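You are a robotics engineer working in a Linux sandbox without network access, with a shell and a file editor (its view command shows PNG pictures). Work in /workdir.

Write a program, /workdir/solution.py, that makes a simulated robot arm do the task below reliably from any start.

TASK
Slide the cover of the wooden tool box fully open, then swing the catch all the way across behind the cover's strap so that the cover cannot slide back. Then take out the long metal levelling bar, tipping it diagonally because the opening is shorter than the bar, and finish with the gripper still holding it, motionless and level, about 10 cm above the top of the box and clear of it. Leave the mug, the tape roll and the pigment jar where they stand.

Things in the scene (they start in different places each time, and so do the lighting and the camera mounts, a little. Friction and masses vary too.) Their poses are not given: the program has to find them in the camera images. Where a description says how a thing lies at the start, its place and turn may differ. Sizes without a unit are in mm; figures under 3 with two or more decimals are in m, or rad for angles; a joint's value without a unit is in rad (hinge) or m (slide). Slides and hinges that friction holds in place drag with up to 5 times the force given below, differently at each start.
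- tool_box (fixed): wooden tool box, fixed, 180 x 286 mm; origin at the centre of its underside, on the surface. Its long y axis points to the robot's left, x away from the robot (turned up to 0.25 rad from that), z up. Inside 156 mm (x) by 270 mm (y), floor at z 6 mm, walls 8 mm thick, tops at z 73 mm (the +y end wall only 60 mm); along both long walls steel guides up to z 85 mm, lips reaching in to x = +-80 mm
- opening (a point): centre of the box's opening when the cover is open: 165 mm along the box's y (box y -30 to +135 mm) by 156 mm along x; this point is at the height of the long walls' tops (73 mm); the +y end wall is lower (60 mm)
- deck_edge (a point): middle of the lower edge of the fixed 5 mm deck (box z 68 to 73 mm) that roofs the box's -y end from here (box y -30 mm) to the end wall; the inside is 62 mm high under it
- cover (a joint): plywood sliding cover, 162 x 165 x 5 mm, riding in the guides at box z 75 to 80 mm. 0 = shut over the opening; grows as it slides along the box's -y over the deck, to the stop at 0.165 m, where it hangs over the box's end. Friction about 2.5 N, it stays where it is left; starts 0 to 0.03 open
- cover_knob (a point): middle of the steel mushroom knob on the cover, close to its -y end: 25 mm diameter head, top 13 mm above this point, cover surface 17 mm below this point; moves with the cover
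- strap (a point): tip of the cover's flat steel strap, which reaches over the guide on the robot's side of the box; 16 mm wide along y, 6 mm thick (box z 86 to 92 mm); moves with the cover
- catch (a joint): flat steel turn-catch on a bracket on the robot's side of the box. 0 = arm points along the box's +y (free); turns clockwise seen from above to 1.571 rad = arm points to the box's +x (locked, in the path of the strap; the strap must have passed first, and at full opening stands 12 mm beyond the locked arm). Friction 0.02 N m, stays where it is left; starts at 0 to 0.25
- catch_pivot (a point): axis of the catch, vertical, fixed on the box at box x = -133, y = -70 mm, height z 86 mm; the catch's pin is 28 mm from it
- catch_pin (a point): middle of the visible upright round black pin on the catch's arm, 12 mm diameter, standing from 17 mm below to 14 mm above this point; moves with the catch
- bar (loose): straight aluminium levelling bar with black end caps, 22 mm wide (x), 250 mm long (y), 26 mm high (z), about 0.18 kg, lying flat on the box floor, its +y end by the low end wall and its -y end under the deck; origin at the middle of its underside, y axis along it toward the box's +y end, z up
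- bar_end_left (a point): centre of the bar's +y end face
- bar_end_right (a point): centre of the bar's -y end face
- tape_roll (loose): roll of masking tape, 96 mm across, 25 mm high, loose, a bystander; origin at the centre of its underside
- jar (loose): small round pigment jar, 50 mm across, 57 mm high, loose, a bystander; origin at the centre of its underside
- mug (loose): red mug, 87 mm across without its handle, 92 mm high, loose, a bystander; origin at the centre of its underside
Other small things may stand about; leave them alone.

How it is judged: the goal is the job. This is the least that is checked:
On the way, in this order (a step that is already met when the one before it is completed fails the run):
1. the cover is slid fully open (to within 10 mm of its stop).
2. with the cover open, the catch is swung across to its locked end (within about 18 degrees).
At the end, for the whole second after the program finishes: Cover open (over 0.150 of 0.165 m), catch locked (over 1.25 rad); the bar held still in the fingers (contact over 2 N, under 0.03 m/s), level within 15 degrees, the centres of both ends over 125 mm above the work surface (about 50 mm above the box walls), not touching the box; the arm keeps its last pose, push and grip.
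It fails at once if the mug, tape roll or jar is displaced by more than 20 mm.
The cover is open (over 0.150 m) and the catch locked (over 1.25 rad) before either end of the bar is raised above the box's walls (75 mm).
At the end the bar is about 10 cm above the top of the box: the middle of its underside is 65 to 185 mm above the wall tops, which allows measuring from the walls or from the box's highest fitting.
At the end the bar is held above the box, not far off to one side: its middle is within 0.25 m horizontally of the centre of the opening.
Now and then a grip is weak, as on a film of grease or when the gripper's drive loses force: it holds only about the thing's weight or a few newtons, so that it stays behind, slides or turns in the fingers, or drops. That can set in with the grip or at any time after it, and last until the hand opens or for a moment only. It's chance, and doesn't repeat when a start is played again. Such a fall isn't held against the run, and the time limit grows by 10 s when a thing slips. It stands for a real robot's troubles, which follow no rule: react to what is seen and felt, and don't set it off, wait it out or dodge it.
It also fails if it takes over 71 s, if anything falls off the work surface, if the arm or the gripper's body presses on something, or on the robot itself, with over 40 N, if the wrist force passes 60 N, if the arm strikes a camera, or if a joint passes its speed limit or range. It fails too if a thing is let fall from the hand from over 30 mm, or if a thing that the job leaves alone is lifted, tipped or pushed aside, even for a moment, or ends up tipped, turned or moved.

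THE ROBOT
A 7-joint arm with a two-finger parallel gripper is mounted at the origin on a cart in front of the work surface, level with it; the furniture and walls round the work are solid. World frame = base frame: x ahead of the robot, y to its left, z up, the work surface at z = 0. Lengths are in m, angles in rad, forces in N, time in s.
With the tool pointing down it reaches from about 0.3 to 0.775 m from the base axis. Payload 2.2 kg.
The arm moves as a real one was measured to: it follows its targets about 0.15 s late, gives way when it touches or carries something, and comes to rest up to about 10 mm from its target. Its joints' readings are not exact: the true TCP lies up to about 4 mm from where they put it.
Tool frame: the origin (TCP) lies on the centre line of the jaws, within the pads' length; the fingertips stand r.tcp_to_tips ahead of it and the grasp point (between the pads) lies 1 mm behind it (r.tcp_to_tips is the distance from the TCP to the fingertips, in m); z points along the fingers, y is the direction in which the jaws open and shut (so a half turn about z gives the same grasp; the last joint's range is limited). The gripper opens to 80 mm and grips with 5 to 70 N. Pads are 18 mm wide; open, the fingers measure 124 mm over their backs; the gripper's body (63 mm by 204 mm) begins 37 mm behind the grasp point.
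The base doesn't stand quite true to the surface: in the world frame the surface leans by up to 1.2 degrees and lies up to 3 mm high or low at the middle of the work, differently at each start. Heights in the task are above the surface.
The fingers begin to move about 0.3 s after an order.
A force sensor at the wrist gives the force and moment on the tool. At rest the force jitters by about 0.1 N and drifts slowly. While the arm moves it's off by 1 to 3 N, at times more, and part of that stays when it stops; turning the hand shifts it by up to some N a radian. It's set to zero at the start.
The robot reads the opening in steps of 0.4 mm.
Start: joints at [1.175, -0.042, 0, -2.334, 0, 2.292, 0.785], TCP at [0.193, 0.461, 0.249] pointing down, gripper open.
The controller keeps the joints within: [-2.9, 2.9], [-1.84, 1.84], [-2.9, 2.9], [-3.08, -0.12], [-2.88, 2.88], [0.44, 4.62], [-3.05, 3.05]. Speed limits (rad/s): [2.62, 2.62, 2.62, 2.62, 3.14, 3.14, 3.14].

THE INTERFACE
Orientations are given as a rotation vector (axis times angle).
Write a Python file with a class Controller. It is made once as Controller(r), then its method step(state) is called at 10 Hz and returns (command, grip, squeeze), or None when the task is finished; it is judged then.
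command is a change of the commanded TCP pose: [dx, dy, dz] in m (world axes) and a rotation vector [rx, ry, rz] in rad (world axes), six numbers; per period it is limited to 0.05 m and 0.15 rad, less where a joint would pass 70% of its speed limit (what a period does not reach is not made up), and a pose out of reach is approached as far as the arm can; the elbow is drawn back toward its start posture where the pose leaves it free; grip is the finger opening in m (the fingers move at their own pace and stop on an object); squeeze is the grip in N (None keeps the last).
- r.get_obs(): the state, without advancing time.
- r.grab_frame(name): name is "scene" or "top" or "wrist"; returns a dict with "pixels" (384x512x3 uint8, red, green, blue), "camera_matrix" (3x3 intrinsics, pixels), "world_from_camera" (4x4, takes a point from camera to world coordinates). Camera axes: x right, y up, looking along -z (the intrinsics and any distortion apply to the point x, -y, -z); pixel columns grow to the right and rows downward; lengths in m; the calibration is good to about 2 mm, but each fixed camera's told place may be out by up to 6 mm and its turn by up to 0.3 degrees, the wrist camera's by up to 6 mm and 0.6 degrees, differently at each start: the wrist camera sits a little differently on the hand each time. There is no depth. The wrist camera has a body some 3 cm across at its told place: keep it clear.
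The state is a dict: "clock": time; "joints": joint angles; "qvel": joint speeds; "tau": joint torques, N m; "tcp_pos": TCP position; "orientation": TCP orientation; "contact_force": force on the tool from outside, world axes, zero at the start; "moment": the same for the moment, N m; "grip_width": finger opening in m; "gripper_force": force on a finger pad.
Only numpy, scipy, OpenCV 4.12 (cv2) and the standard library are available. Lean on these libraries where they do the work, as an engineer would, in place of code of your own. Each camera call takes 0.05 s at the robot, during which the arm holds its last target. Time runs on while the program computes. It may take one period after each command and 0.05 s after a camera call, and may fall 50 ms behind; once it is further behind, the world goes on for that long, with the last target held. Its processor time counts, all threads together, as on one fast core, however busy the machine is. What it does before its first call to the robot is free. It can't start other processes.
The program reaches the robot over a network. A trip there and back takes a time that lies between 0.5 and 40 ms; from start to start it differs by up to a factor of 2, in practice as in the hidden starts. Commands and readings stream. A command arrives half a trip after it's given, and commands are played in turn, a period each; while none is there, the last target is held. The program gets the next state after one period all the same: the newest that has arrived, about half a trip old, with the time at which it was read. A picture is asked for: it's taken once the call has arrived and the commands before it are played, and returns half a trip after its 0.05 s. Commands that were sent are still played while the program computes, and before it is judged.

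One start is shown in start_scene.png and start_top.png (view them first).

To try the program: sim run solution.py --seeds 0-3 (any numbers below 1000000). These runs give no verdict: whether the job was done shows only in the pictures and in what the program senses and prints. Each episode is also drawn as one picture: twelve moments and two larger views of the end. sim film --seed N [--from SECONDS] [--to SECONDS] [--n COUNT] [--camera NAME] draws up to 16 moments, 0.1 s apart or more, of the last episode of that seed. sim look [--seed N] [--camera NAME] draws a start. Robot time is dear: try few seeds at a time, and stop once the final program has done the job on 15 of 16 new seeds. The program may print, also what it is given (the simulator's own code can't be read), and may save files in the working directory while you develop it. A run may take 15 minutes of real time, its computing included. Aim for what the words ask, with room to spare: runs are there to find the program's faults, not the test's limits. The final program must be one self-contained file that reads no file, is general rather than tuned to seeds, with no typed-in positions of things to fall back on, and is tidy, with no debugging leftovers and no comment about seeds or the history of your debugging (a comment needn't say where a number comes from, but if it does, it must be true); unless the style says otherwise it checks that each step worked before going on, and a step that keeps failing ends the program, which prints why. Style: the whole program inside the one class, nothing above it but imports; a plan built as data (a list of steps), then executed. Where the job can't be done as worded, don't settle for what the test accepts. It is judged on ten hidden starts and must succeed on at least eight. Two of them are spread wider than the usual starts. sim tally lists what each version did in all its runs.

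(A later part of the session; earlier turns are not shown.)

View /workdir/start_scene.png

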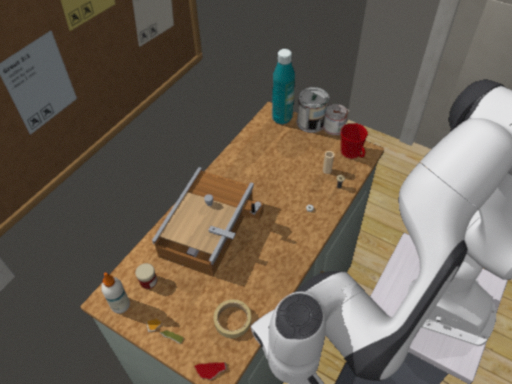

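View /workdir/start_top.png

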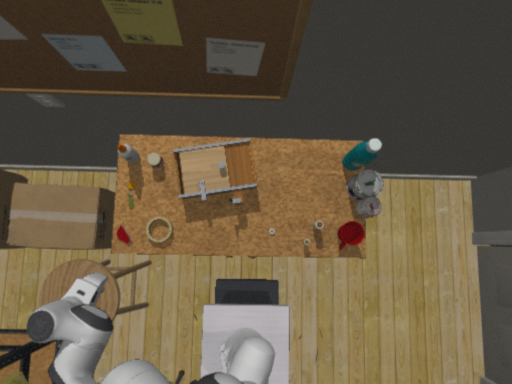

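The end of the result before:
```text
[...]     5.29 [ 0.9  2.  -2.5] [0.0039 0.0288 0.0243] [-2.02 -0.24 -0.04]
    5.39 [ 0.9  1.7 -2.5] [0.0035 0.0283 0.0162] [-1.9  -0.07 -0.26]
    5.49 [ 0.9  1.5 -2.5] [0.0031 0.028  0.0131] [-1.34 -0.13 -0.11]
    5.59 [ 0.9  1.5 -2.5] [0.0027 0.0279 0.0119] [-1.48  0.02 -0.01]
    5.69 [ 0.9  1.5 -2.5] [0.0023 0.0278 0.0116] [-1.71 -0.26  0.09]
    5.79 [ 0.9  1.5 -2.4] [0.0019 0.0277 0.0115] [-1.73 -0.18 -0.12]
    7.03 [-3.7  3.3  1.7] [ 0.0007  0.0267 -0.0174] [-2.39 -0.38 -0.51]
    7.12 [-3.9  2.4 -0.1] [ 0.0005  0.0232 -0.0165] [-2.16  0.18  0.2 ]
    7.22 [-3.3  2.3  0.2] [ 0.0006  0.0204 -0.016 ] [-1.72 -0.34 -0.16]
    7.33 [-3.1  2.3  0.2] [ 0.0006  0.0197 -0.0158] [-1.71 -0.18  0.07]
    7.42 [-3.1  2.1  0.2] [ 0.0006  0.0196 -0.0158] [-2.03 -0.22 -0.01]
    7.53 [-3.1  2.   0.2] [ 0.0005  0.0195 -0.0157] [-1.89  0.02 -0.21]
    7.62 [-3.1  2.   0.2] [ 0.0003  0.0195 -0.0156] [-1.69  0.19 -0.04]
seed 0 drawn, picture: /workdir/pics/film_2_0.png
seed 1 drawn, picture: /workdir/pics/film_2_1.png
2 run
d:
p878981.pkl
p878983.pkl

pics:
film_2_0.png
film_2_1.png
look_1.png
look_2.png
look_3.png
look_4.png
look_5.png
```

```bash
cd /workdir; python3 -c "
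import cv2,numpy as np,pickle
for t,o in (('878983','a'),('878981','b')):
  F=pickle.load(open(f'd/p{t}.pkl','rb'))
  I=[cv2.resize(F[i]['pixels'][:,:,::-1],None,fx=2,fy=2,interpolation=cv2.INTER_CUBIC) for i in (3,6,8,9)]
  cv2.imwrite(o+'.png',np.vstack([np.hstack(I[:2]),np.hstack(I[2:])]))"
```

View /workdir/a.png

View /workdir/b.png

View /workdir/pics/film_2_0.png

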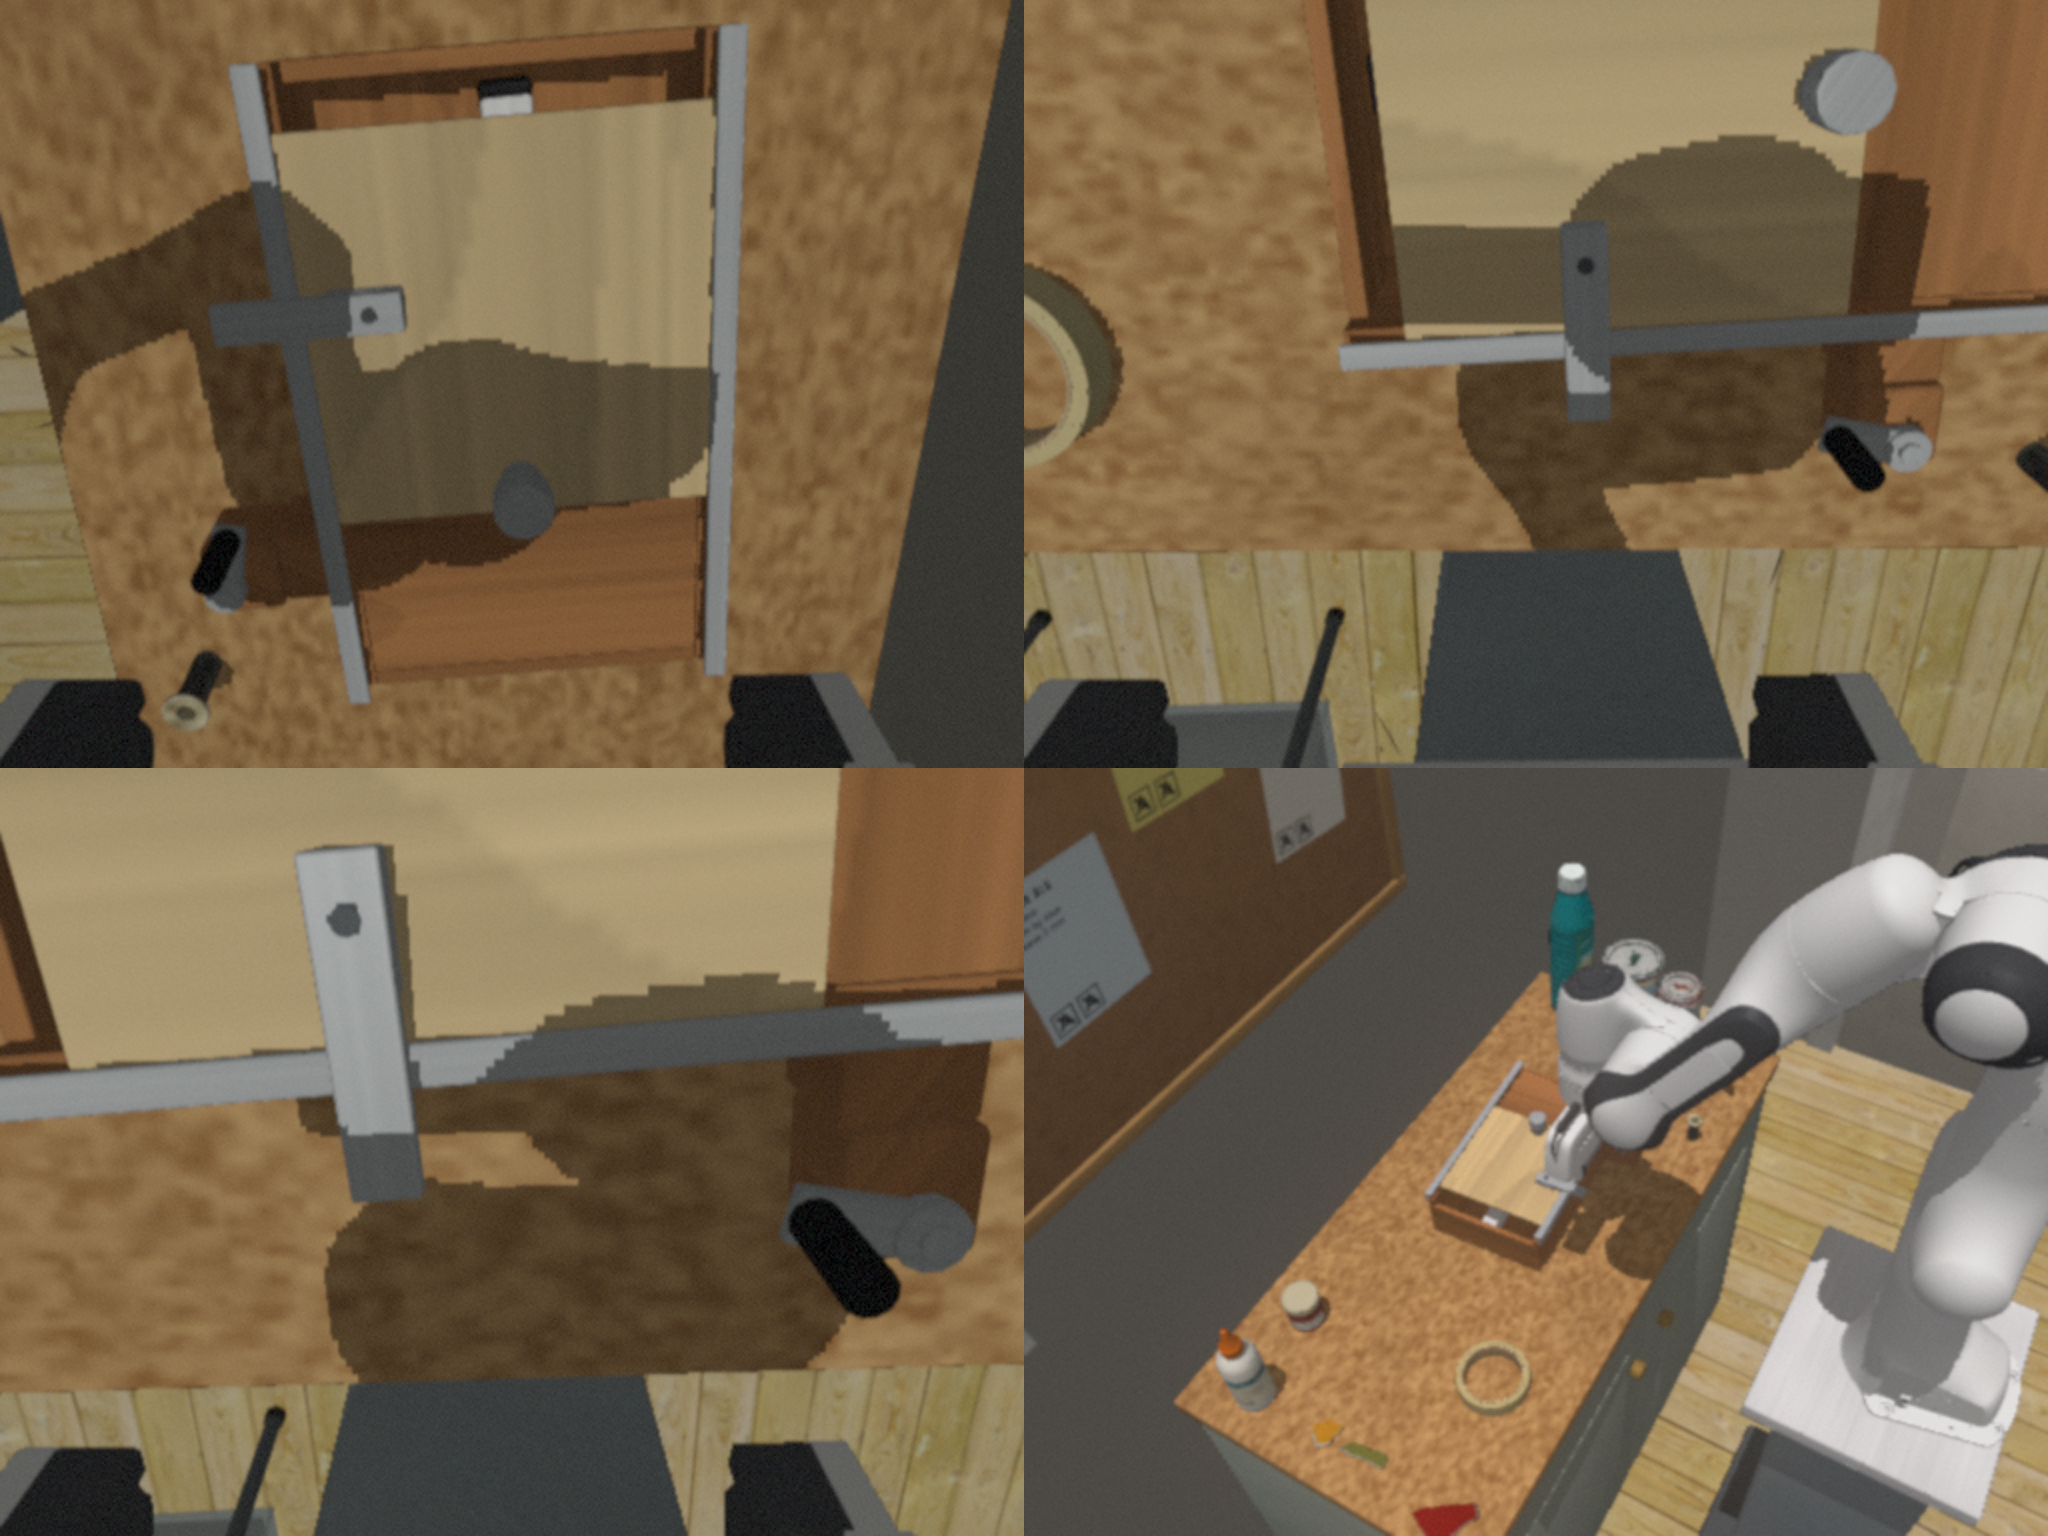

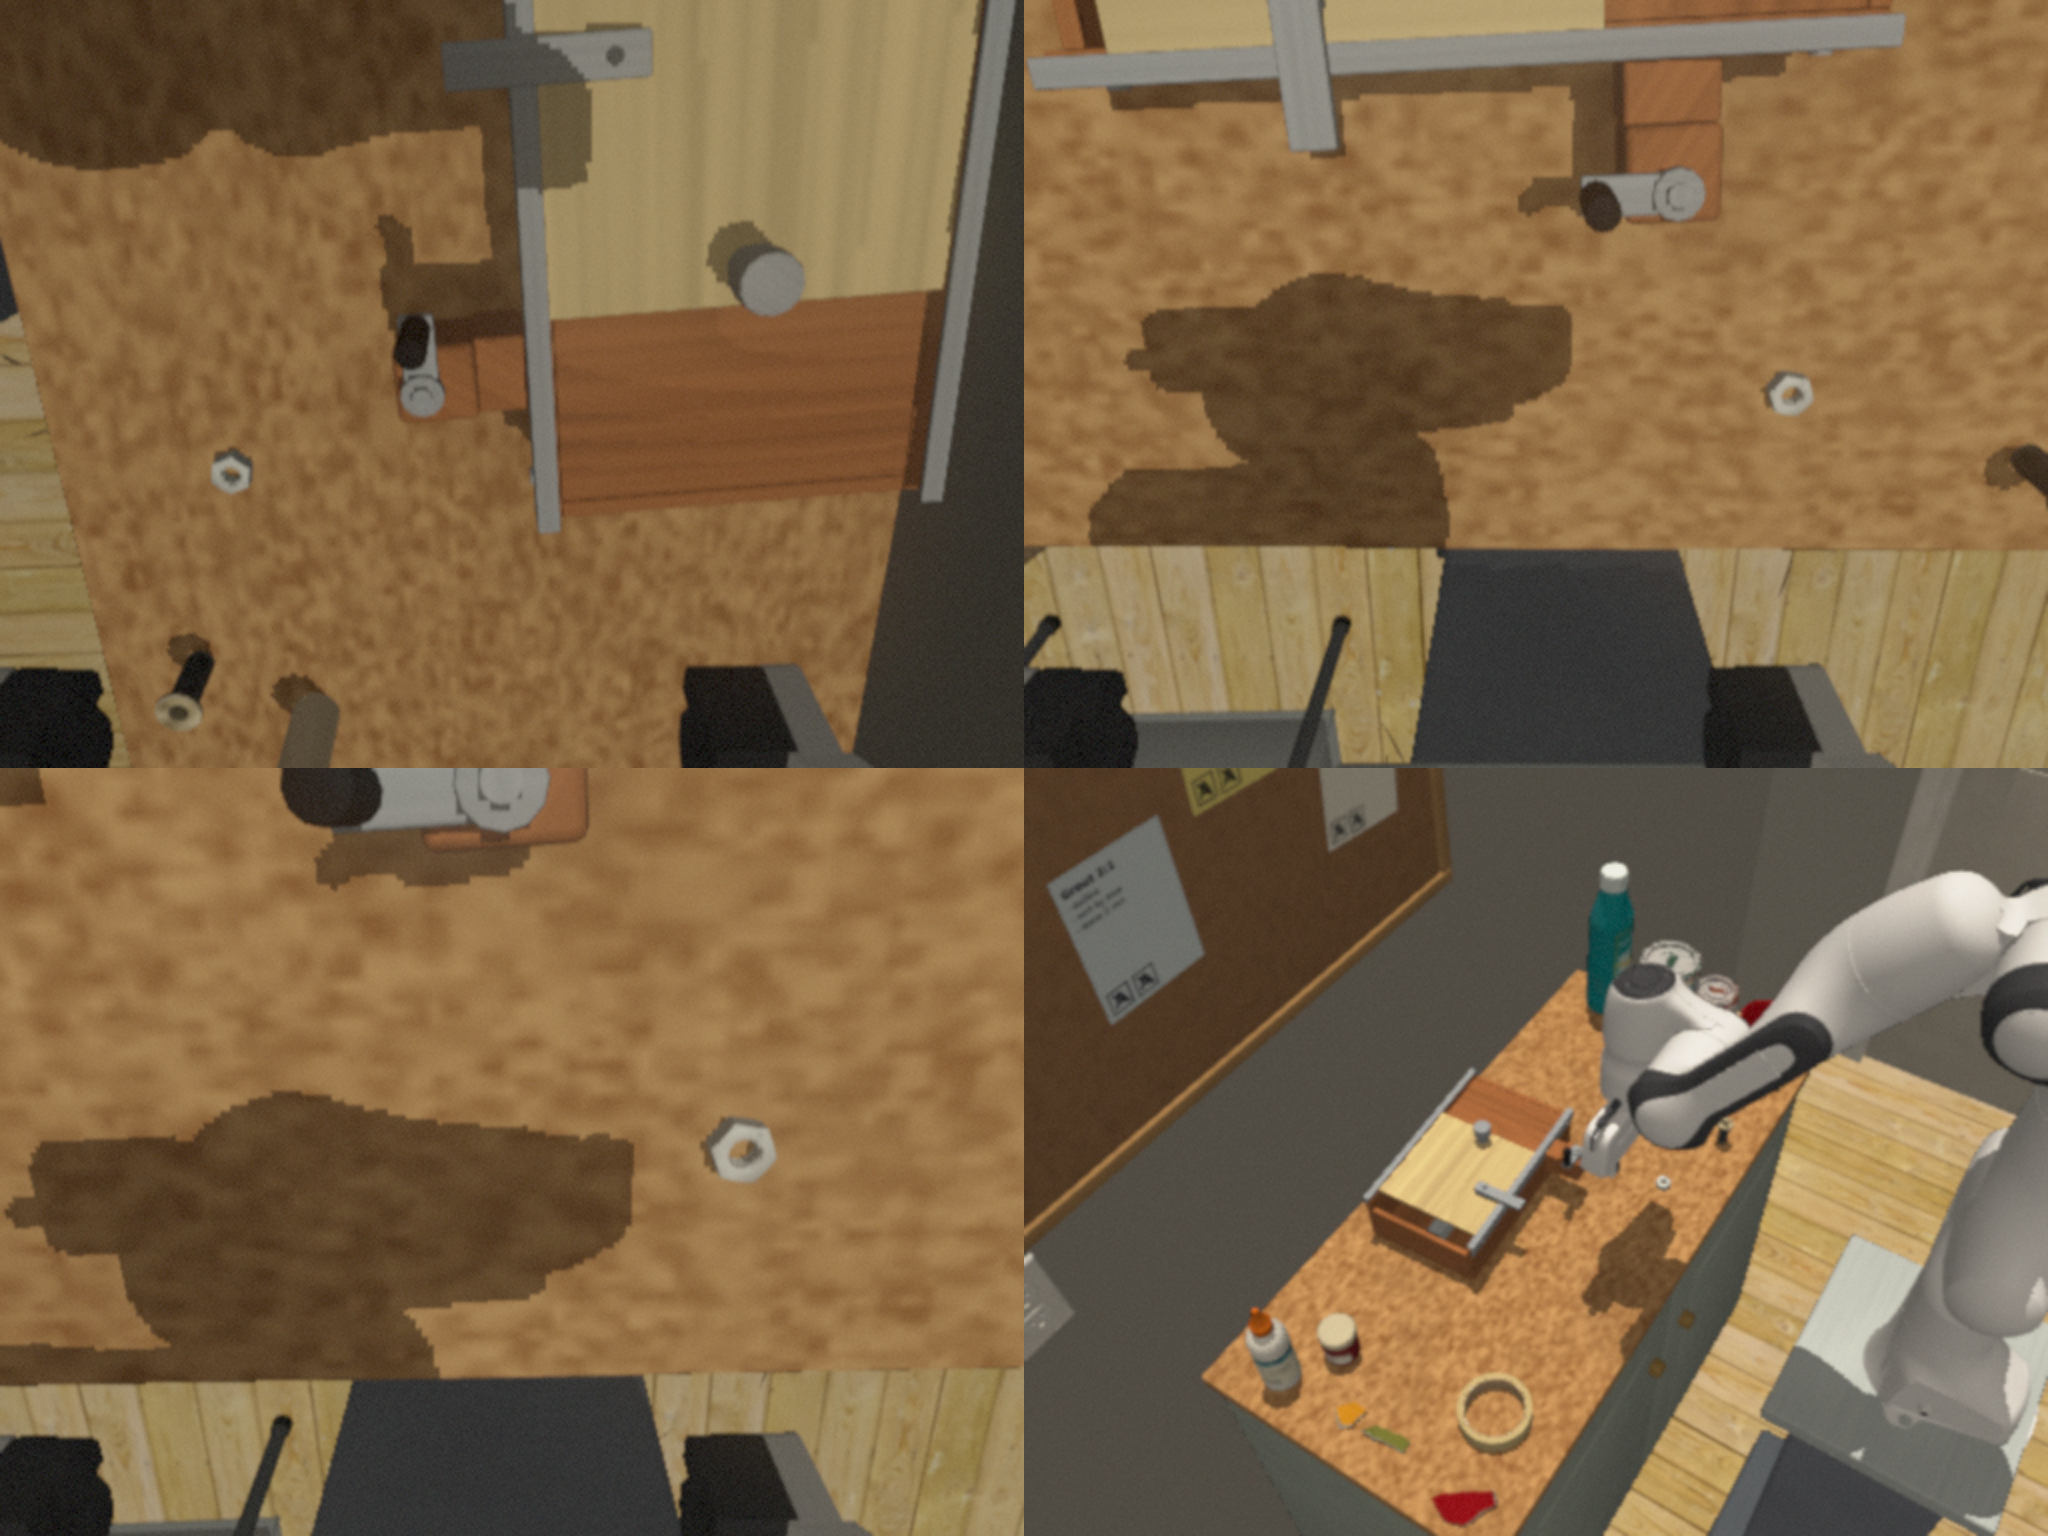

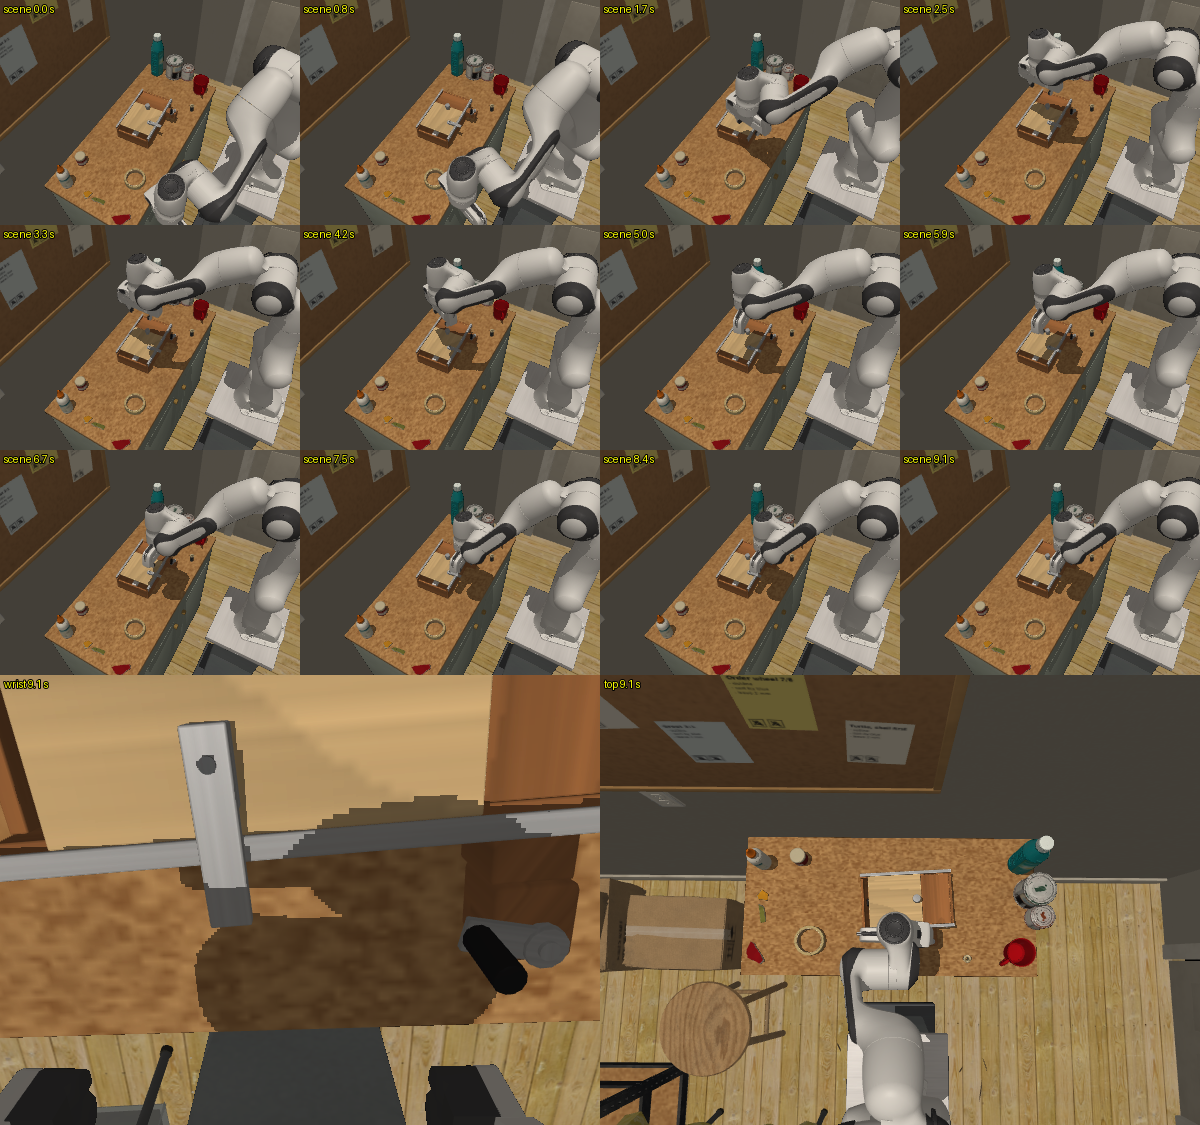

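```bash
cd /workdir; cat > t1.py <<'E'
import numpy as np, cv2, pickle,time
from scipy.spatial.transform import Rotation as R
def P(f): return f['camera_matrix']@np.diag([1,-1,-1.])@np.linalg.inv(f['world_from_camera'])[:3]
def ortho(img,Pm,z,x0,x1,y0,y1,res):
    H=Pm@np.array([[res,0,x0],[0,res,y0],[0,0,z],[0,0,1]])
    return cv2.warpPerspective(img,H,(int((x1-x0)/res),int((y1-y0)/res)),flags=cv2.WARP_INVERSE_MAP|cv2.INTER_LINEAR)
out=[];o2=[]
for t in ('878983','878981'):
    F=pickle.load(open(f'd/p{t}.pkl','rb'))
    row=[];m=0
    for f in F[:2]:
        im=f['pixels'].astype(np.float32)
        g=np.clip((im[...,2]/(im[...,0]+8)-0.6)/0.3,0,1)*np.clip(im[...,2]/110,0,1)
        o=ortho(g,P(f),.085,.2,.95,-.5,.5,.0025); m=m+o
        row+=[ortho(f['pixels'],P(f),.085,.2,.95,-.5,.5,.0025)[...,::-1],cv2.cvtColor((o*255).astype(np.uint8),8)]
    out.append(np.hstack(row))
    u,v=np.meshgrid(np.arange(-70,71)*.0025,np.arange(-75,76)*.0025);best=[]
    t0=time.time()
    for a in np.arange(-.6,.61,.025):
        x=u*np.cos(a)+v*np.sin(a);y=-u*np.sin(a)+v*np.cos(a)
        T=np.exp(-((abs(x)-.085)/.006)**2)*(abs(y)<.143)
        T=(T-cv2.GaussianBlur(T,None,5)).astype(np.float32)
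        s=cv2.matchTemplate(m,T,cv2.TM_CCORR)/T.clip(0).sum()
        _,mx,_,l=cv2.minMaxLoc(s);best.append((mx,a,.2+(l[0]+70)*.0025,-.5+(l[1]+75)*.0025))
    print(max(best),time.time()-t0)
    _,a,x,y=max(best);B=np.eye(4);B[:3,:3]=R.from_euler('z',a).as_matrix();B[:2,3]=x,y
    o2.append(np.hstack([ortho(F[i]['pixels'],P(F[i])@B,.085,-.17,.12,-.17,.17,.0005)[::-1,:,::-1] for i in (3,6,8)]))
cv2.imwrite('a.png',np.vstack(out));cv2.imwrite('b.png',np.vstack(o2))
E
python3 t1.py
```

View /workdir/a.png

View /workdir/b.png

```text
(0.615932822227478, np.float64(0.0500000000000006), 0.56, -0.024999999999999967) 0.08322024345397949
(1.1735358238220215, np.float64(0.0500000000000006), 0.66, 0.07000000000000006) 0.07687830924987793
```

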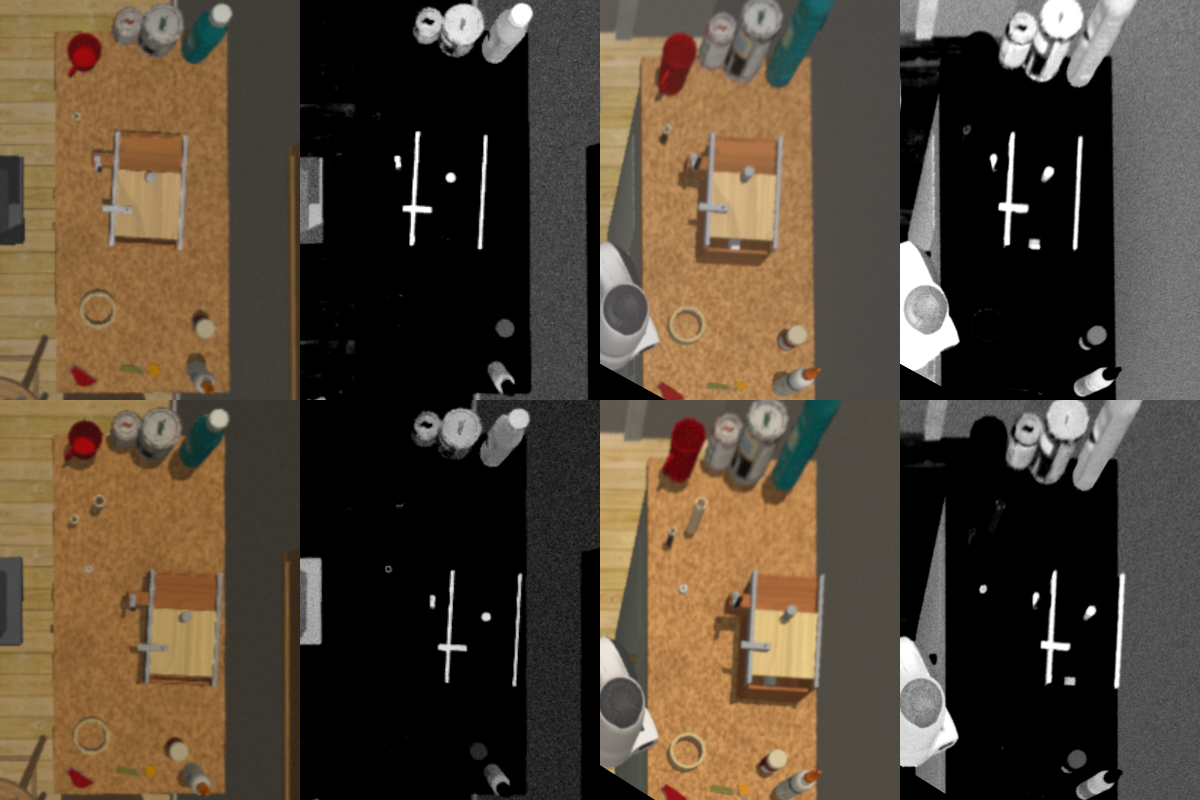

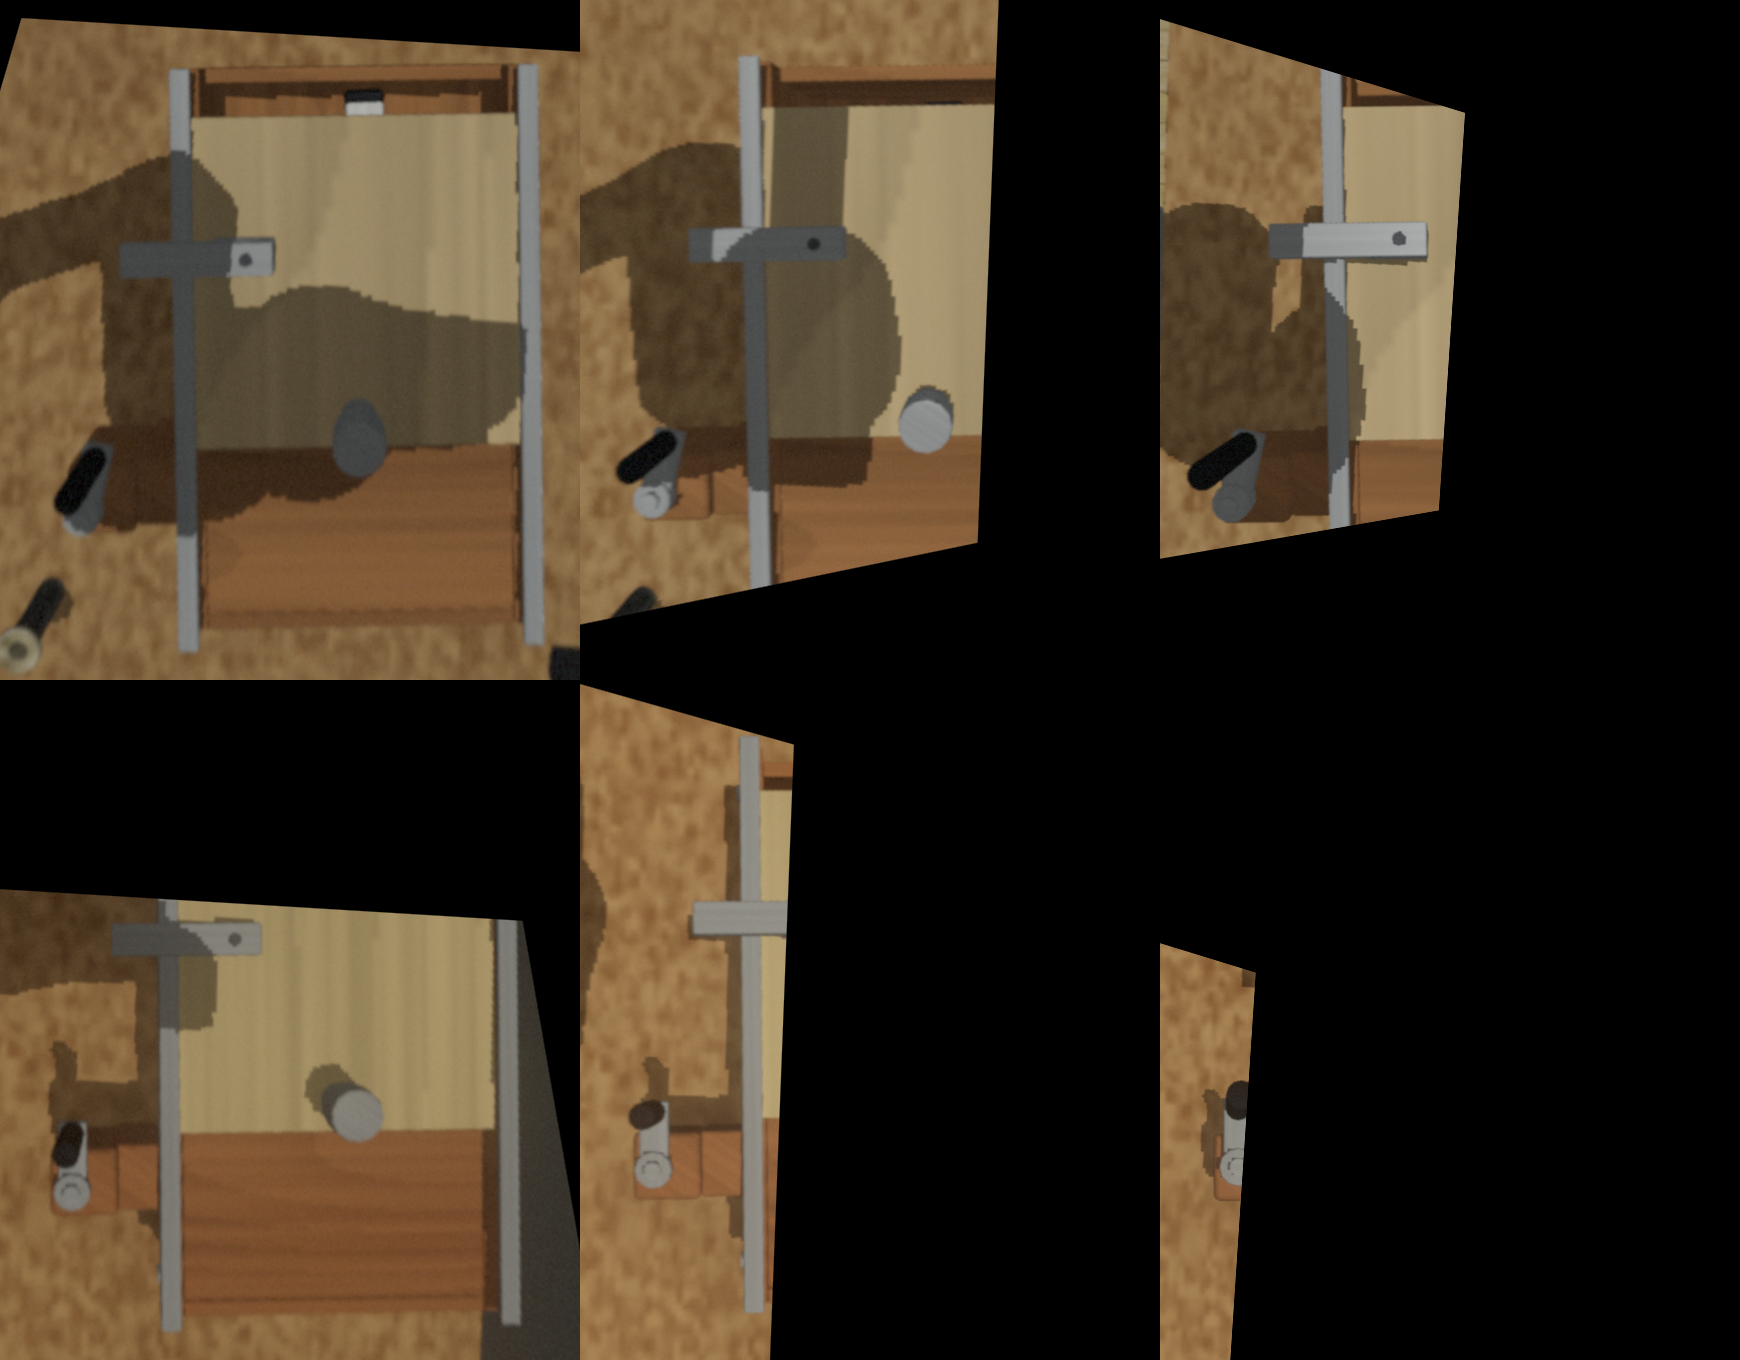

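```bash
cd /workdir; cat > core.py <<'E'
import cv2
import numpy as np
from scipy.ndimage import map_coordinates
from scipy.optimize import least_squares
from scipy.spatial.transform import Rotation, Slerp


class Controller:
    PERIOD = 0.1
    GUIDE_IN, GUIDE_OUT, GUIDE_TOP, HALF_LENGTH = 0.080, 0.090, 0.085, 0.143
    PIVOT = np.array([-0.133, -0.070])
    KNOB_SHUT = -0.016

    class Failed(Exception):
        pass

    def __init__(self, r):
        self.r = r
        self.box = np.eye(4)
        self.mount = np.zeros(6)
        self.edges = []
        self.grip, self.squeeze = 0.08, 20.0
        self.trim = np.zeros(6)
        self.state = None
        self.templates = self.guide_templates()
        self.program = self.execute()

    def step(self, state):
        first = self.state is None
        self.state = state
        self.tcp = self.pose(state["tcp_pos"], state["orientation"])
        if first:
            self.goal = self.sent = self.tcp
            self.history = [self.tcp] * 3
        return next(self.program, None)

    # geometry
    @staticmethod
    def pose(position, rotvec=(0, 0, 0)):
        T = np.eye(4)
        T[:3, :3] = Rotation.from_rotvec(rotvec).as_matrix()
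        T[:3, 3] = position
        return T

    @staticmethod
    def difference(a, b):
        return np.r_[a[:3, 3] - b[:3, 3], Rotation.from_matrix(a[:3, :3] @ b[:3, :3].T).as_rotvec()]

    def hand(self, position, yaw, lean=0.0, roll=0.0):
        turn = Rotation.from_euler("ZYX", [yaw, lean, np.pi + roll])
        return self.box @ self.pose(position, turn.as_rotvec())

    def in_box(self, T):
        return np.linalg.inv(self.box) @ T

    def where(self):
        return self.in_box(self.tcp)[:3, 3]

    def force(self):
        return self.box[:3, :3].T @ self.state["contact_force"]

    def shifted(self, T, offset):
        return self.pose(self.box[:3, :3] @ offset) @ T

    # motion
    def tick(self, goal=None, gain=0.3):
        if goal is not None:
            self.goal = goal
        error = 0.5 * (self.difference(self.history[0], self.tcp) + self.difference(self.history[1], self.tcp))
        limit = np.repeat([0.015, 0.09], 3)
        self.trim = np.clip(self.trim + gain * error, -limit, limit)
        self.history = self.history[1:] + [self.goal]
        target = self.goal.copy()
        target[:3, 3] += self.trim[:3]
        target[:3, :3] = Rotation.from_rotvec(self.trim[3:]).as_matrix() @ target[:3, :3]
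        command = self.difference(target, self.sent)
        self.sent = target
        yield command, self.grip, self.squeeze

    def wait(self, seconds, gain=0.3):
        for _ in range(round(seconds / self.PERIOD)):
            yield from self.tick(gain=gain)

    def settle(self, tolerance=0.001, seconds=1.0):
        for n in range(round(seconds / self.PERIOD)):
            yield from self.tick()
            error = self.difference(self.goal, self.tcp)
            if n and np.linalg.norm(error[:3]) < tolerance and np.linalg.norm(error[3:]) < 12 * tolerance:
                break

    def move(self, *poses, speed=0.25, turn=1.0, until=None, gain=0.3):
        poses = [self.goal, *poses]
        legs = np.array([self.difference(b, a) for a, b in zip(poses, poses[1:])])
        times = np.maximum(np.linalg.norm(legs[:, :3], axis=1) / speed, np.linalg.norm(legs[:, 3:], axis=1) / turn)
        times = np.r_[0, np.cumsum(times + 1e-4)]
        poses = np.array(poses)
        turns = Slerp(times, Rotation.from_matrix(poses[:, :3, :3]))
        pace = np.convolve(np.ones(int(np.ceil(times[-1] / self.PERIOD))), np.ones(5 if speed > 0.15 else 3))
        for t in np.cumsum(pace) / pace.sum() * times[-1]:
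            position = [np.interp(t, times, poses[:, k, 3]) for k in range(3)]
            yield from self.tick(self.pose(position, turns(min(t, times[-1])).as_rotvec()), gain)
            if until and until():
                return True
        return False

    # vision
    def picture(self, name="wrist"):
        frame = self.r.grab_frame(name)
        frame["image"] = frame["pixels"].astype(np.float32)
        frame["wrist"] = name == "wrist"
        return frame

    def camera(self, frame, box=None, mount=None):
        box = self.box if box is None else box
        mount = self.mount if mount is None else mount
        T = np.linalg.inv(box) @ frame["world_from_camera"]
        if frame["wrist"]:
            T = T @ self.pose(mount[:3], mount[3:])
        return frame["camera_matrix"] @ np.diag([1.0, -1.0, -1.0]) @ np.linalg.inv(T)[:3], T[:3, 3]

    def project(self, frame, points):
        P, _ = self.camera(frame)
        p = points @ P[:, :3].T + P[:, 3]
        return p[..., :2] / p[..., 2:]

    def sample(self, frame, layer, points, outside=np.nan):
        pixel = self.project(frame, points)
        return map_coordinates(layer, [pixel[..., 1], pixel[..., 0]], order=1, cval=outside)

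    def plan_view(self, frame, layer, z, corner, size, cell):
        P, _ = self.camera(frame)
        H = P @ np.array([[cell, 0, corner[0]], [0, cell, corner[1]], [0, 0, z], [0, 0, 1]])
        return cv2.warpPerspective(layer, H, size, flags=cv2.WARP_INVERSE_MAP | cv2.INTER_LINEAR)

    @staticmethod
    def greyness(frame, bright=45):
        red, blue = frame["image"][..., 0], frame["image"][..., 2]
        return np.clip((blue / (red + 2) - 0.68) / 0.2, 0, 1) * np.clip(2 * blue / bright - 1, 0, 1)

    CELL = 0.0025

    def guide_templates(self):
        u, v = np.meshgrid(*[np.arange(-75, 76) * self.CELL] * 2)
        templates = []
        for yaw in np.linspace(-0.6, 0.6, 49):
            x, y = u * np.cos(yaw) + v * np.sin(yaw), v * np.cos(yaw) - u * np.sin(yaw)
            guides = np.exp(-((abs(x) - 0.085) / 0.006) ** 2) * (abs(y) < self.HALF_LENGTH)
            guides = guides - cv2.GaussianBlur(guides, None, 5)
            templates.append((yaw, (guides / guides.clip(0).sum()).astype(np.float32)))
        return templates

    def match_guides(self, frames, corner, size, max_yaw, bright):
        view = np.mean([self.plan_view(f, self.greyness(f, bright), self.GUIDE_TOP, corner, size, self.CELL) for f in frames], axis=0)
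        found = []
        for yaw, template in self.templates:
            if abs(yaw) <= max_yaw:
                _, score, _, at = cv2.minMaxLoc(cv2.matchTemplate(view, template, cv2.TM_CCORR))
                found.append((score, yaw, at))
        score, yaw, at = max(found)
        print('guides',round(score,2),yaw,np.add(corner, (np.array(at) + 75) * self.CELL))
        if score < 0.25:
            raise self.Failed("the box's guides are not to be seen")
        self.box = self.box @ self.pose([*np.add(corner, (np.array(at) + 75) * self.CELL), 0], [0, 0, yaw])

    def guide_edges(self, frame):
        _, eye = self.camera(frame)
        points, normals = [], []
        for side in (-1, 1):
            for x, outward, low in ((self.GUIDE_OUT, side, 0.073), (self.GUIDE_IN, -side, 0.082)):
                z = low if (eye[0] - side * x) * outward > 0 else self.GUIDE_TOP
                for y in np.linspace(-0.135, 0.135, 28):
                    points.append([side * x, y, z])
                    normals.append([outward, 0, 0])
            for end in (-1, 1):
                if eye[1] * end < self.HALF_LENGTH + 0.02:
                    for x in np.linspace(0.083, 0.087, 5):
                        points.append([side * x, end * self.HALF_LENGTH, self.GUIDE_TOP])
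                        normals.append([0, end, 0])
        points, normals = np.array(points), np.array(normals)
        steps = np.linspace(-0.0045, 0.0045, 31)
        warmth = cv2.GaussianBlur(frame["image"][..., 0] - frame["image"][..., 2], None, 0.6)
        profile = self.sample(frame, warmth, points[:, None] + normals[:, None] * steps[:, None])
        steel, wood = profile[:, :5].mean(1), profile[:, -5:].mean(1)
        good = wood - steel > 15
        share = np.clip((profile[good] - steel[good, None]) / (wood - steel)[good, None] * 2 - 0.5, 0, 1)
        offset = (0.5 - share.mean(1)) * len(steps) * (steps[1] - steps[0])
        pixels = self.project(frame, points[good] + normals[good] * offset[:, None])
        return frame, np.c_[pixels, np.ones(len(pixels))], points[good], normals[good]

    def adjust(self):
        def residuals(p):
            box, out = self.pose(p[:3], p[3:6]), []
            for frame, pixels, points, normals in self.edges:
                P, eye = self.camera(frame, box, p[6:])
                rays = pixels @ np.linalg.inv(P[:, :3]).T
                hits = eye + rays * ((points[:, 2] - eye[2]) / rays[:, 2])[:, None]
                out.append(((hits - points) * normals).sum(1) / 0.001)
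            return np.concatenate(out + [p[2:5] / [0.005, 0.015, 0.015], p[6:9] / 0.005, p[9:] / 0.008])
        start = np.r_[self.difference(self.box, np.eye(4)), self.mount]
        fit = least_squares(residuals, start, loss="soft_l1", f_scale=0.6, x_scale=0.01, max_nfev=10)
        self.box, self.mount = self.pose(fit.x[:3], fit.x[3:6]), fit.x[6:]
        print('adj',np.round(fit.x*1e3,1),len(fit.fun),np.round(np.median(abs(fit.fun)),2))

    def survey(self, frame):
        if len(self.edges) < 2:
            self.match_guides([frame], (-0.2175, -0.2175), (175, 175), 0.06, 45)
        self.edges.append(self.guide_edges(frame))
        self.adjust()
        self.edges[-1] = self.guide_edges(frame)
        self.adjust()

    @staticmethod
    def ring(radius, z):
        a = np.linspace(0, 2 * np.pi, 24, endpoint=False)
        return np.c_[radius * np.cos(a), radius * np.sin(a), np.full(24, z)]

    def find_knob(self, frame):
        ys = np.arange(-0.2, 0.01, 0.0005)
        centres = ys[:, None, None] * np.array([0, 1, 0])
        grey = self.greyness(frame)
        inner = np.vstack([self.ring(r, 0.110) for r in (0.005, 0.009, 0.0115)])
        outer = np.vstack([self.ring(r, 0.110) for r in (0.0135, 0.016)])
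        score = self.sample(frame, grey, centres + inner, 0).mean(1) - self.sample(frame, grey, centres + outer, 0).mean(1) / 2
        print('knob',ys[score.argmax()],score.max())
        return ys[score.argmax()]

    def pin(self, angle, z, radius=0.028):
        return np.r_[self.PIVOT + radius * np.array([np.sin(angle), np.cos(angle)]), z]

    def find_catch(self, frame):
        angles = np.arange(-0.2, 1.8, 0.02)
        centres = np.array([self.pin(a, 0) for a in angles])[:, None]
        light = np.log(frame["image"].max(2) + 10)
        body = np.vstack([self.ring(r, z) for r in (0.003, 0.0055) for z in (0.096, 0.108, 0.121)])
        score = self.sample(frame, light, centres + body, 5).mean(1)
        print('catch',angles[score.argmin()],score.min(),np.median(score))
        return angles[score.argmin()]
E
cat > harness.py <<'E'

import pickle as _pk, hashlib as _h
_Base = Controller
class Controller(_Base):
    def __init__(s, r):
        s._log=[]; s._fr=[]; s._tag=None
        super().__init__(r)
    def picture(s, name="wrist"):
        f=super().picture(name)
        if s._tag is None:
            s._tag=_h.md5(np.round(f['world_from_camera'],5).tobytes()).hexdigest()[:4]; print('TAG',s._tag)
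            s._f=open(f'd/{s._tag}.pkl','wb')
        _pk.dump(('frame',dict({k:v for k,v in f.items() if k!='image'},name=name,t=s.state['clock'],box=s.box,mount=s.mount,tcp=s.tcp,state=s.state)),s._f); s._f.flush()
        return f
    def step(s, st):
        out=super().step(st)
        if s._tag:
            _pk.dump(('log',dict(st,goal=s.goal,sent=s.sent,trim=s.trim,box=s.box,mount=s.mount,tcp=s.tcp,grip=s.grip)),s._f); s._f.flush()
        return out
E
cat > e1.py <<'E'

    def look(self, position, yaw, lean=0.0):
        yield from self.move(self.hand(position, yaw, lean), speed=0.35, turn=1.2)
        yield from self.wait(0.5, gain=0)
        return self.picture()

    def probe(self, name, off, f=6):
        yield from self.settle()
        f0 = self.force(); g = self.goal; d=np.array(off)/np.linalg.norm(off)
        hit = yield from self.move(self.shifted(g, off), speed=0.02, gain=0.3, until=lambda: (f0-self.force())@d > f)
        print('PROBE', name, hit, round(self.state['clock'],1), np.round(self.where()*1e3,1), np.round(np.degrees(Rotation.from_matrix(self.in_box(self.tcp)[:3,:3]).as_euler('ZYX')),1), np.round(self.force()-f0,1))
        yield from self.move(g, speed=0.08)

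    def execute(self):
        self.picture('top'); self.picture()
        self.match_guides([self.picture('top'), self.picture('scene')], (0.2, -0.5), (300, 400), 1, 110)
        f = yield from self.look([0.0, 0.03, 0.32], np.pi/2); self.survey(f)
        y = self.find_knob(f); self.find_catch(f)
        f = yield from self.look([-0.07, 0.0, 0.29], 0, -0.3); self.survey(f)
        y = self.find_knob(f); a=self.find_catch(f)
        self.grip = 0.05
        yield from self.move(self.hand([0, y, 0.135], 0))
        yield from self.settle(0.002)
        yield from self.move(self.hand([0, y, 0.100], 0), speed=0.1)
        self.grip, self.squeeze = 0, 30
        yield from self.wait(0.8)
        yield from self.move(self.hand([0, -0.165, 0.100], 0), speed=0.1, until=lambda: self.force()[1] > 25)
        yield from self.move(self.hand([0, -0.2, 0.100], 0), speed=0.03, until=lambda: self.force()[1] > 20)
        print('stop', self.where(), self.force())
        self.trim[:3] = 0
        yield from self.move(self.hand(self.where(), 0), gain=0, speed=0.1)
        self.grip = 0.05
        yield from self.wait(0.5, gain=0)
        yield from self.move(self.shifted(self.goal, [0, 0, 0.05]))
        f = yield from self.look([-0.06, -0.10, 0.25], 0)
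        y = self.find_knob(f); a=self.find_catch(f)
        self.grip = 0.035
        yield from self.move(self.hand(self.pin(a, 0.145), np.pi/4))
        yield from self.settle(0.002)
        yield from self.move(self.hand(self.pin(a, 0.113), np.pi/4), speed=0.1)
        self.grip, self.squeeze = 0, 6
        yield from self.wait(0.7)
        yield from self.move(*[self.hand(self.pin(b, 0.113), np.pi/4) for b in np.linspace(a, 1.62, 12)], speed=0.035)
        yield from self.wait(0.3)
        self.grip = 0.03
        yield from self.wait(0.5, gain=0)
        yield from self.move(self.shifted(self.goal, [0, 0, 0.05]))
        self.grip = 0.08
        f = yield from self.look([-0.01, 0.03, 0.32], np.pi/2); self.survey(f)
        y = self.find_knob(f); self.find_catch(f)
        self.grip = 0
        yield from self.move(self.hand([0.03, -0.06, 0.10], np.pi/2))
        yield from self.probe('tip on cover', [0, 0, -0.03])
        yield from self.move(self.hand([0.03, 0.06, 0.10], np.pi/2), self.hand([0.0, 0.06, 0.058], np.pi/2))
        self.grip = 0.08
        yield from self.wait(0.6)
        yield from self.probe('body on guides', [0, 0, -0.035])
        self.picture(); self.picture('scene')
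        self.grip = 0
        yield from self.move(self.hand([0.0, 0.10, 0.075], np.pi/2), self.hand([0.0, 0.10, 0.075], 0.35))
        yield from self.settle()
        yield from self.move(self.hand([0.0, 0.10, 0.043], 0.35),speed=0.1)
        self.picture(); self.picture('scene')
        yield from self.probe('side', [0.04, 0, 0])
E
cat core.py e1.py harness.py > dev.py; sim run dev.py --seeds 2-3
```

```text
seed 2: ran (39.08 s)
  peaks (forces smoothed over 0.04 s; joint_speed as a share of its limit): {'wrist_N': 20.16, 'joint_speed': 0.47}
  printed:
    TAG 3b13
    guides 0.31 -0.44999999999999996 [0.5825 0.03  ]
    guides 0.85 0.0 [ 0.015 -0.015]
    adj [ 5.901e+02  1.060e+01  1.300e+00  1.150e+01 -6.500e+00 -4.385e+02
      0.000e+00  5.000e-01 -1.200e+00 -2.100e+00  1.000e+00  4.000e-01] 129 0.13
    adj [ 5.901e+02  1.040e+01  1.300e+00  1.230e+01 -4.700e+00 -4.382e+02
      0.000e+00  5.000e-01 -1.200e+00 -2.000e+00  7.000e-01  2.000e-01] 127 0.13
    knob -0.02049999999999985 0.8660127
    catch 0.1999999999999998 3.185694 4.4210033
    guides 0.86 0.0 [-0.0075  0.0025]
    adj [ 5.907e+02  1.610e+01  6.000e-01  1.230e+01 -4.200e+00 -4.387e+02
     -1.600e+00  5.200e+00  8.000e-01  1.000e-01  1.200e+00  6.000e-01] 255 0.16
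    adj [ 5.906e+02  1.640e+01  3.000e-01  1.880e+01 -3.000e+00 -4.390e+02
     -6.000e-01  4.100e+00  2.000e-01  3.200e+00  3.800e+00  1.000e+00] 255 0.14
    knob -0.021499999999999853 0.9711576
    catch 0.25999999999999973 3.2759178 4.261487
    stop [ 0.00441814 -0.17946652  0.0994495 ] [ 9.44229187 20.96843203 -7.07997933]
    knob -0.1775 0.9639407
    catch 0.17999999999999977 3.2190475 4.233857
    adj [ 5.907e+02  1.620e+01 -5.000e-01  1.900e+01 -2.000e+00 -4.367e+02
     -3.000e-01  4.600e+00 -7.000e-01  2.700e+00  4.000e+00  3.300e+00] 371 0.16
    adj [ 5.907e+02  1.620e+01 -5.000e-01  1.900e+01 -2.100e+00 -4.367e+02
     -3.000e-01  4.600e+00 -7.000e-01  2.700e+00  4.000e+00  3.300e+00] 371 0.15
    knob -0.176 0.82210994
    catch 1.5399999999999991 3.3302853 4.787758
    PROBE tip on cover True 25.5 [ 26.1 -61.5  90.8] [ 9.000e+01  1.000e-01 -1.792e+02] [-3.7 -1.1  6.8]
    PROBE body on guides True 29.6 [ 1.7 60.6 48.9] [ 90.    0.2 179.9] [-1.5 -0.7  6.1]
    PROBE side True 37.0 [ 32.3 100.   43.5] [  19.6    0.8 -180. ] [-8.2  0.   1.6]
seed 3: ran (40.23 s)
  peaks (forces smoothed over 0.04 s; joint_speed as a share of its limit): {'wrist_N': 31.49, 'joint_speed': 0.45}
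  printed:
    TAG 226e
    guides 0.81 -0.22500000000000003 [0.58  0.025]
    guides 0.82 0.0 [0. 0.]
    adj [ 580.3   25.5    1.8    8.   -11.9 -216.3    0.     0.6   -1.7   -2.3
        2.5    0.6] 125 0.23
    adj [ 580.7   25.7    1.9    8.7  -12.9 -215.8    0.     0.6   -1.7   -1.6
        1.8    0.7] 124 0.19
    knob -0.033999999999999864 0.8597264
    catch 0.03999999999999987 3.6539204 4.8720284
    guides 0.85 0.0 [0.    0.005]
    adj [ 5.822e+02  2.740e+01  1.900e+00  9.500e+00 -1.320e+01 -2.154e+02
      7.000e-01  2.200e+00 -5.000e-01 -7.000e-01  6.000e-01  2.000e-01] 244 0.2
    adj [ 5.824e+02  2.730e+01  1.300e+00  1.370e+01 -1.720e+01 -2.148e+02
     -3.000e-01  1.400e+00 -1.000e+00  1.800e+00 -2.400e+00  3.000e-01] 245 0.17
    knob -0.034999999999999865 0.9822625
    catch 0.03999999999999987 3.2916589 4.26451
    stop [ 0.00390023 -0.18003119  0.09952984] [ 17.06016379  20.62817217 -11.73360767]
    knob -0.177 0.9467846
    catch 0.05999999999999989 3.4338422 4.3407354
    adj [ 5.824e+02  2.750e+01  1.200e+00  1.190e+01 -1.790e+01 -2.143e+02
     -4.000e-01  6.000e-01 -1.400e+00  4.000e+00 -2.400e+00  5.000e-01] 361 0.17
    adj [ 5.824e+02  2.750e+01  1.100e+00  1.210e+01 -1.790e+01 -2.143e+02
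     -4.000e-01  6.000e-01 -1.500e+00  3.900e+00 -2.300e+00  6.000e-01] 361 0.16
    knob -0.173 0.8061919
    catch 1.5399999999999991 3.663607 4.860243
    PROBE tip on cover True 26.2 [ 24.2 -60.7  87.5] [  90.   -0. -179.] [-6.2 -0.8  8.4]
    PROBE body on guides True 30.6 [ 2.6 60.2 45.5] [8.970e+01 1.000e-01 1.798e+02] [-2.1 -1.2  8.3]
    PROBE side True 38.1 [ 33.8 100.8  43.1] [  19.6    0.6 -179.8] [-6.4  0.2  0.9]
seed 2 drawn, picture: /workdir/pics/film_4_2.png
seed 3 drawn, picture: /workdir/pics/film_4_3.png
2 run
```

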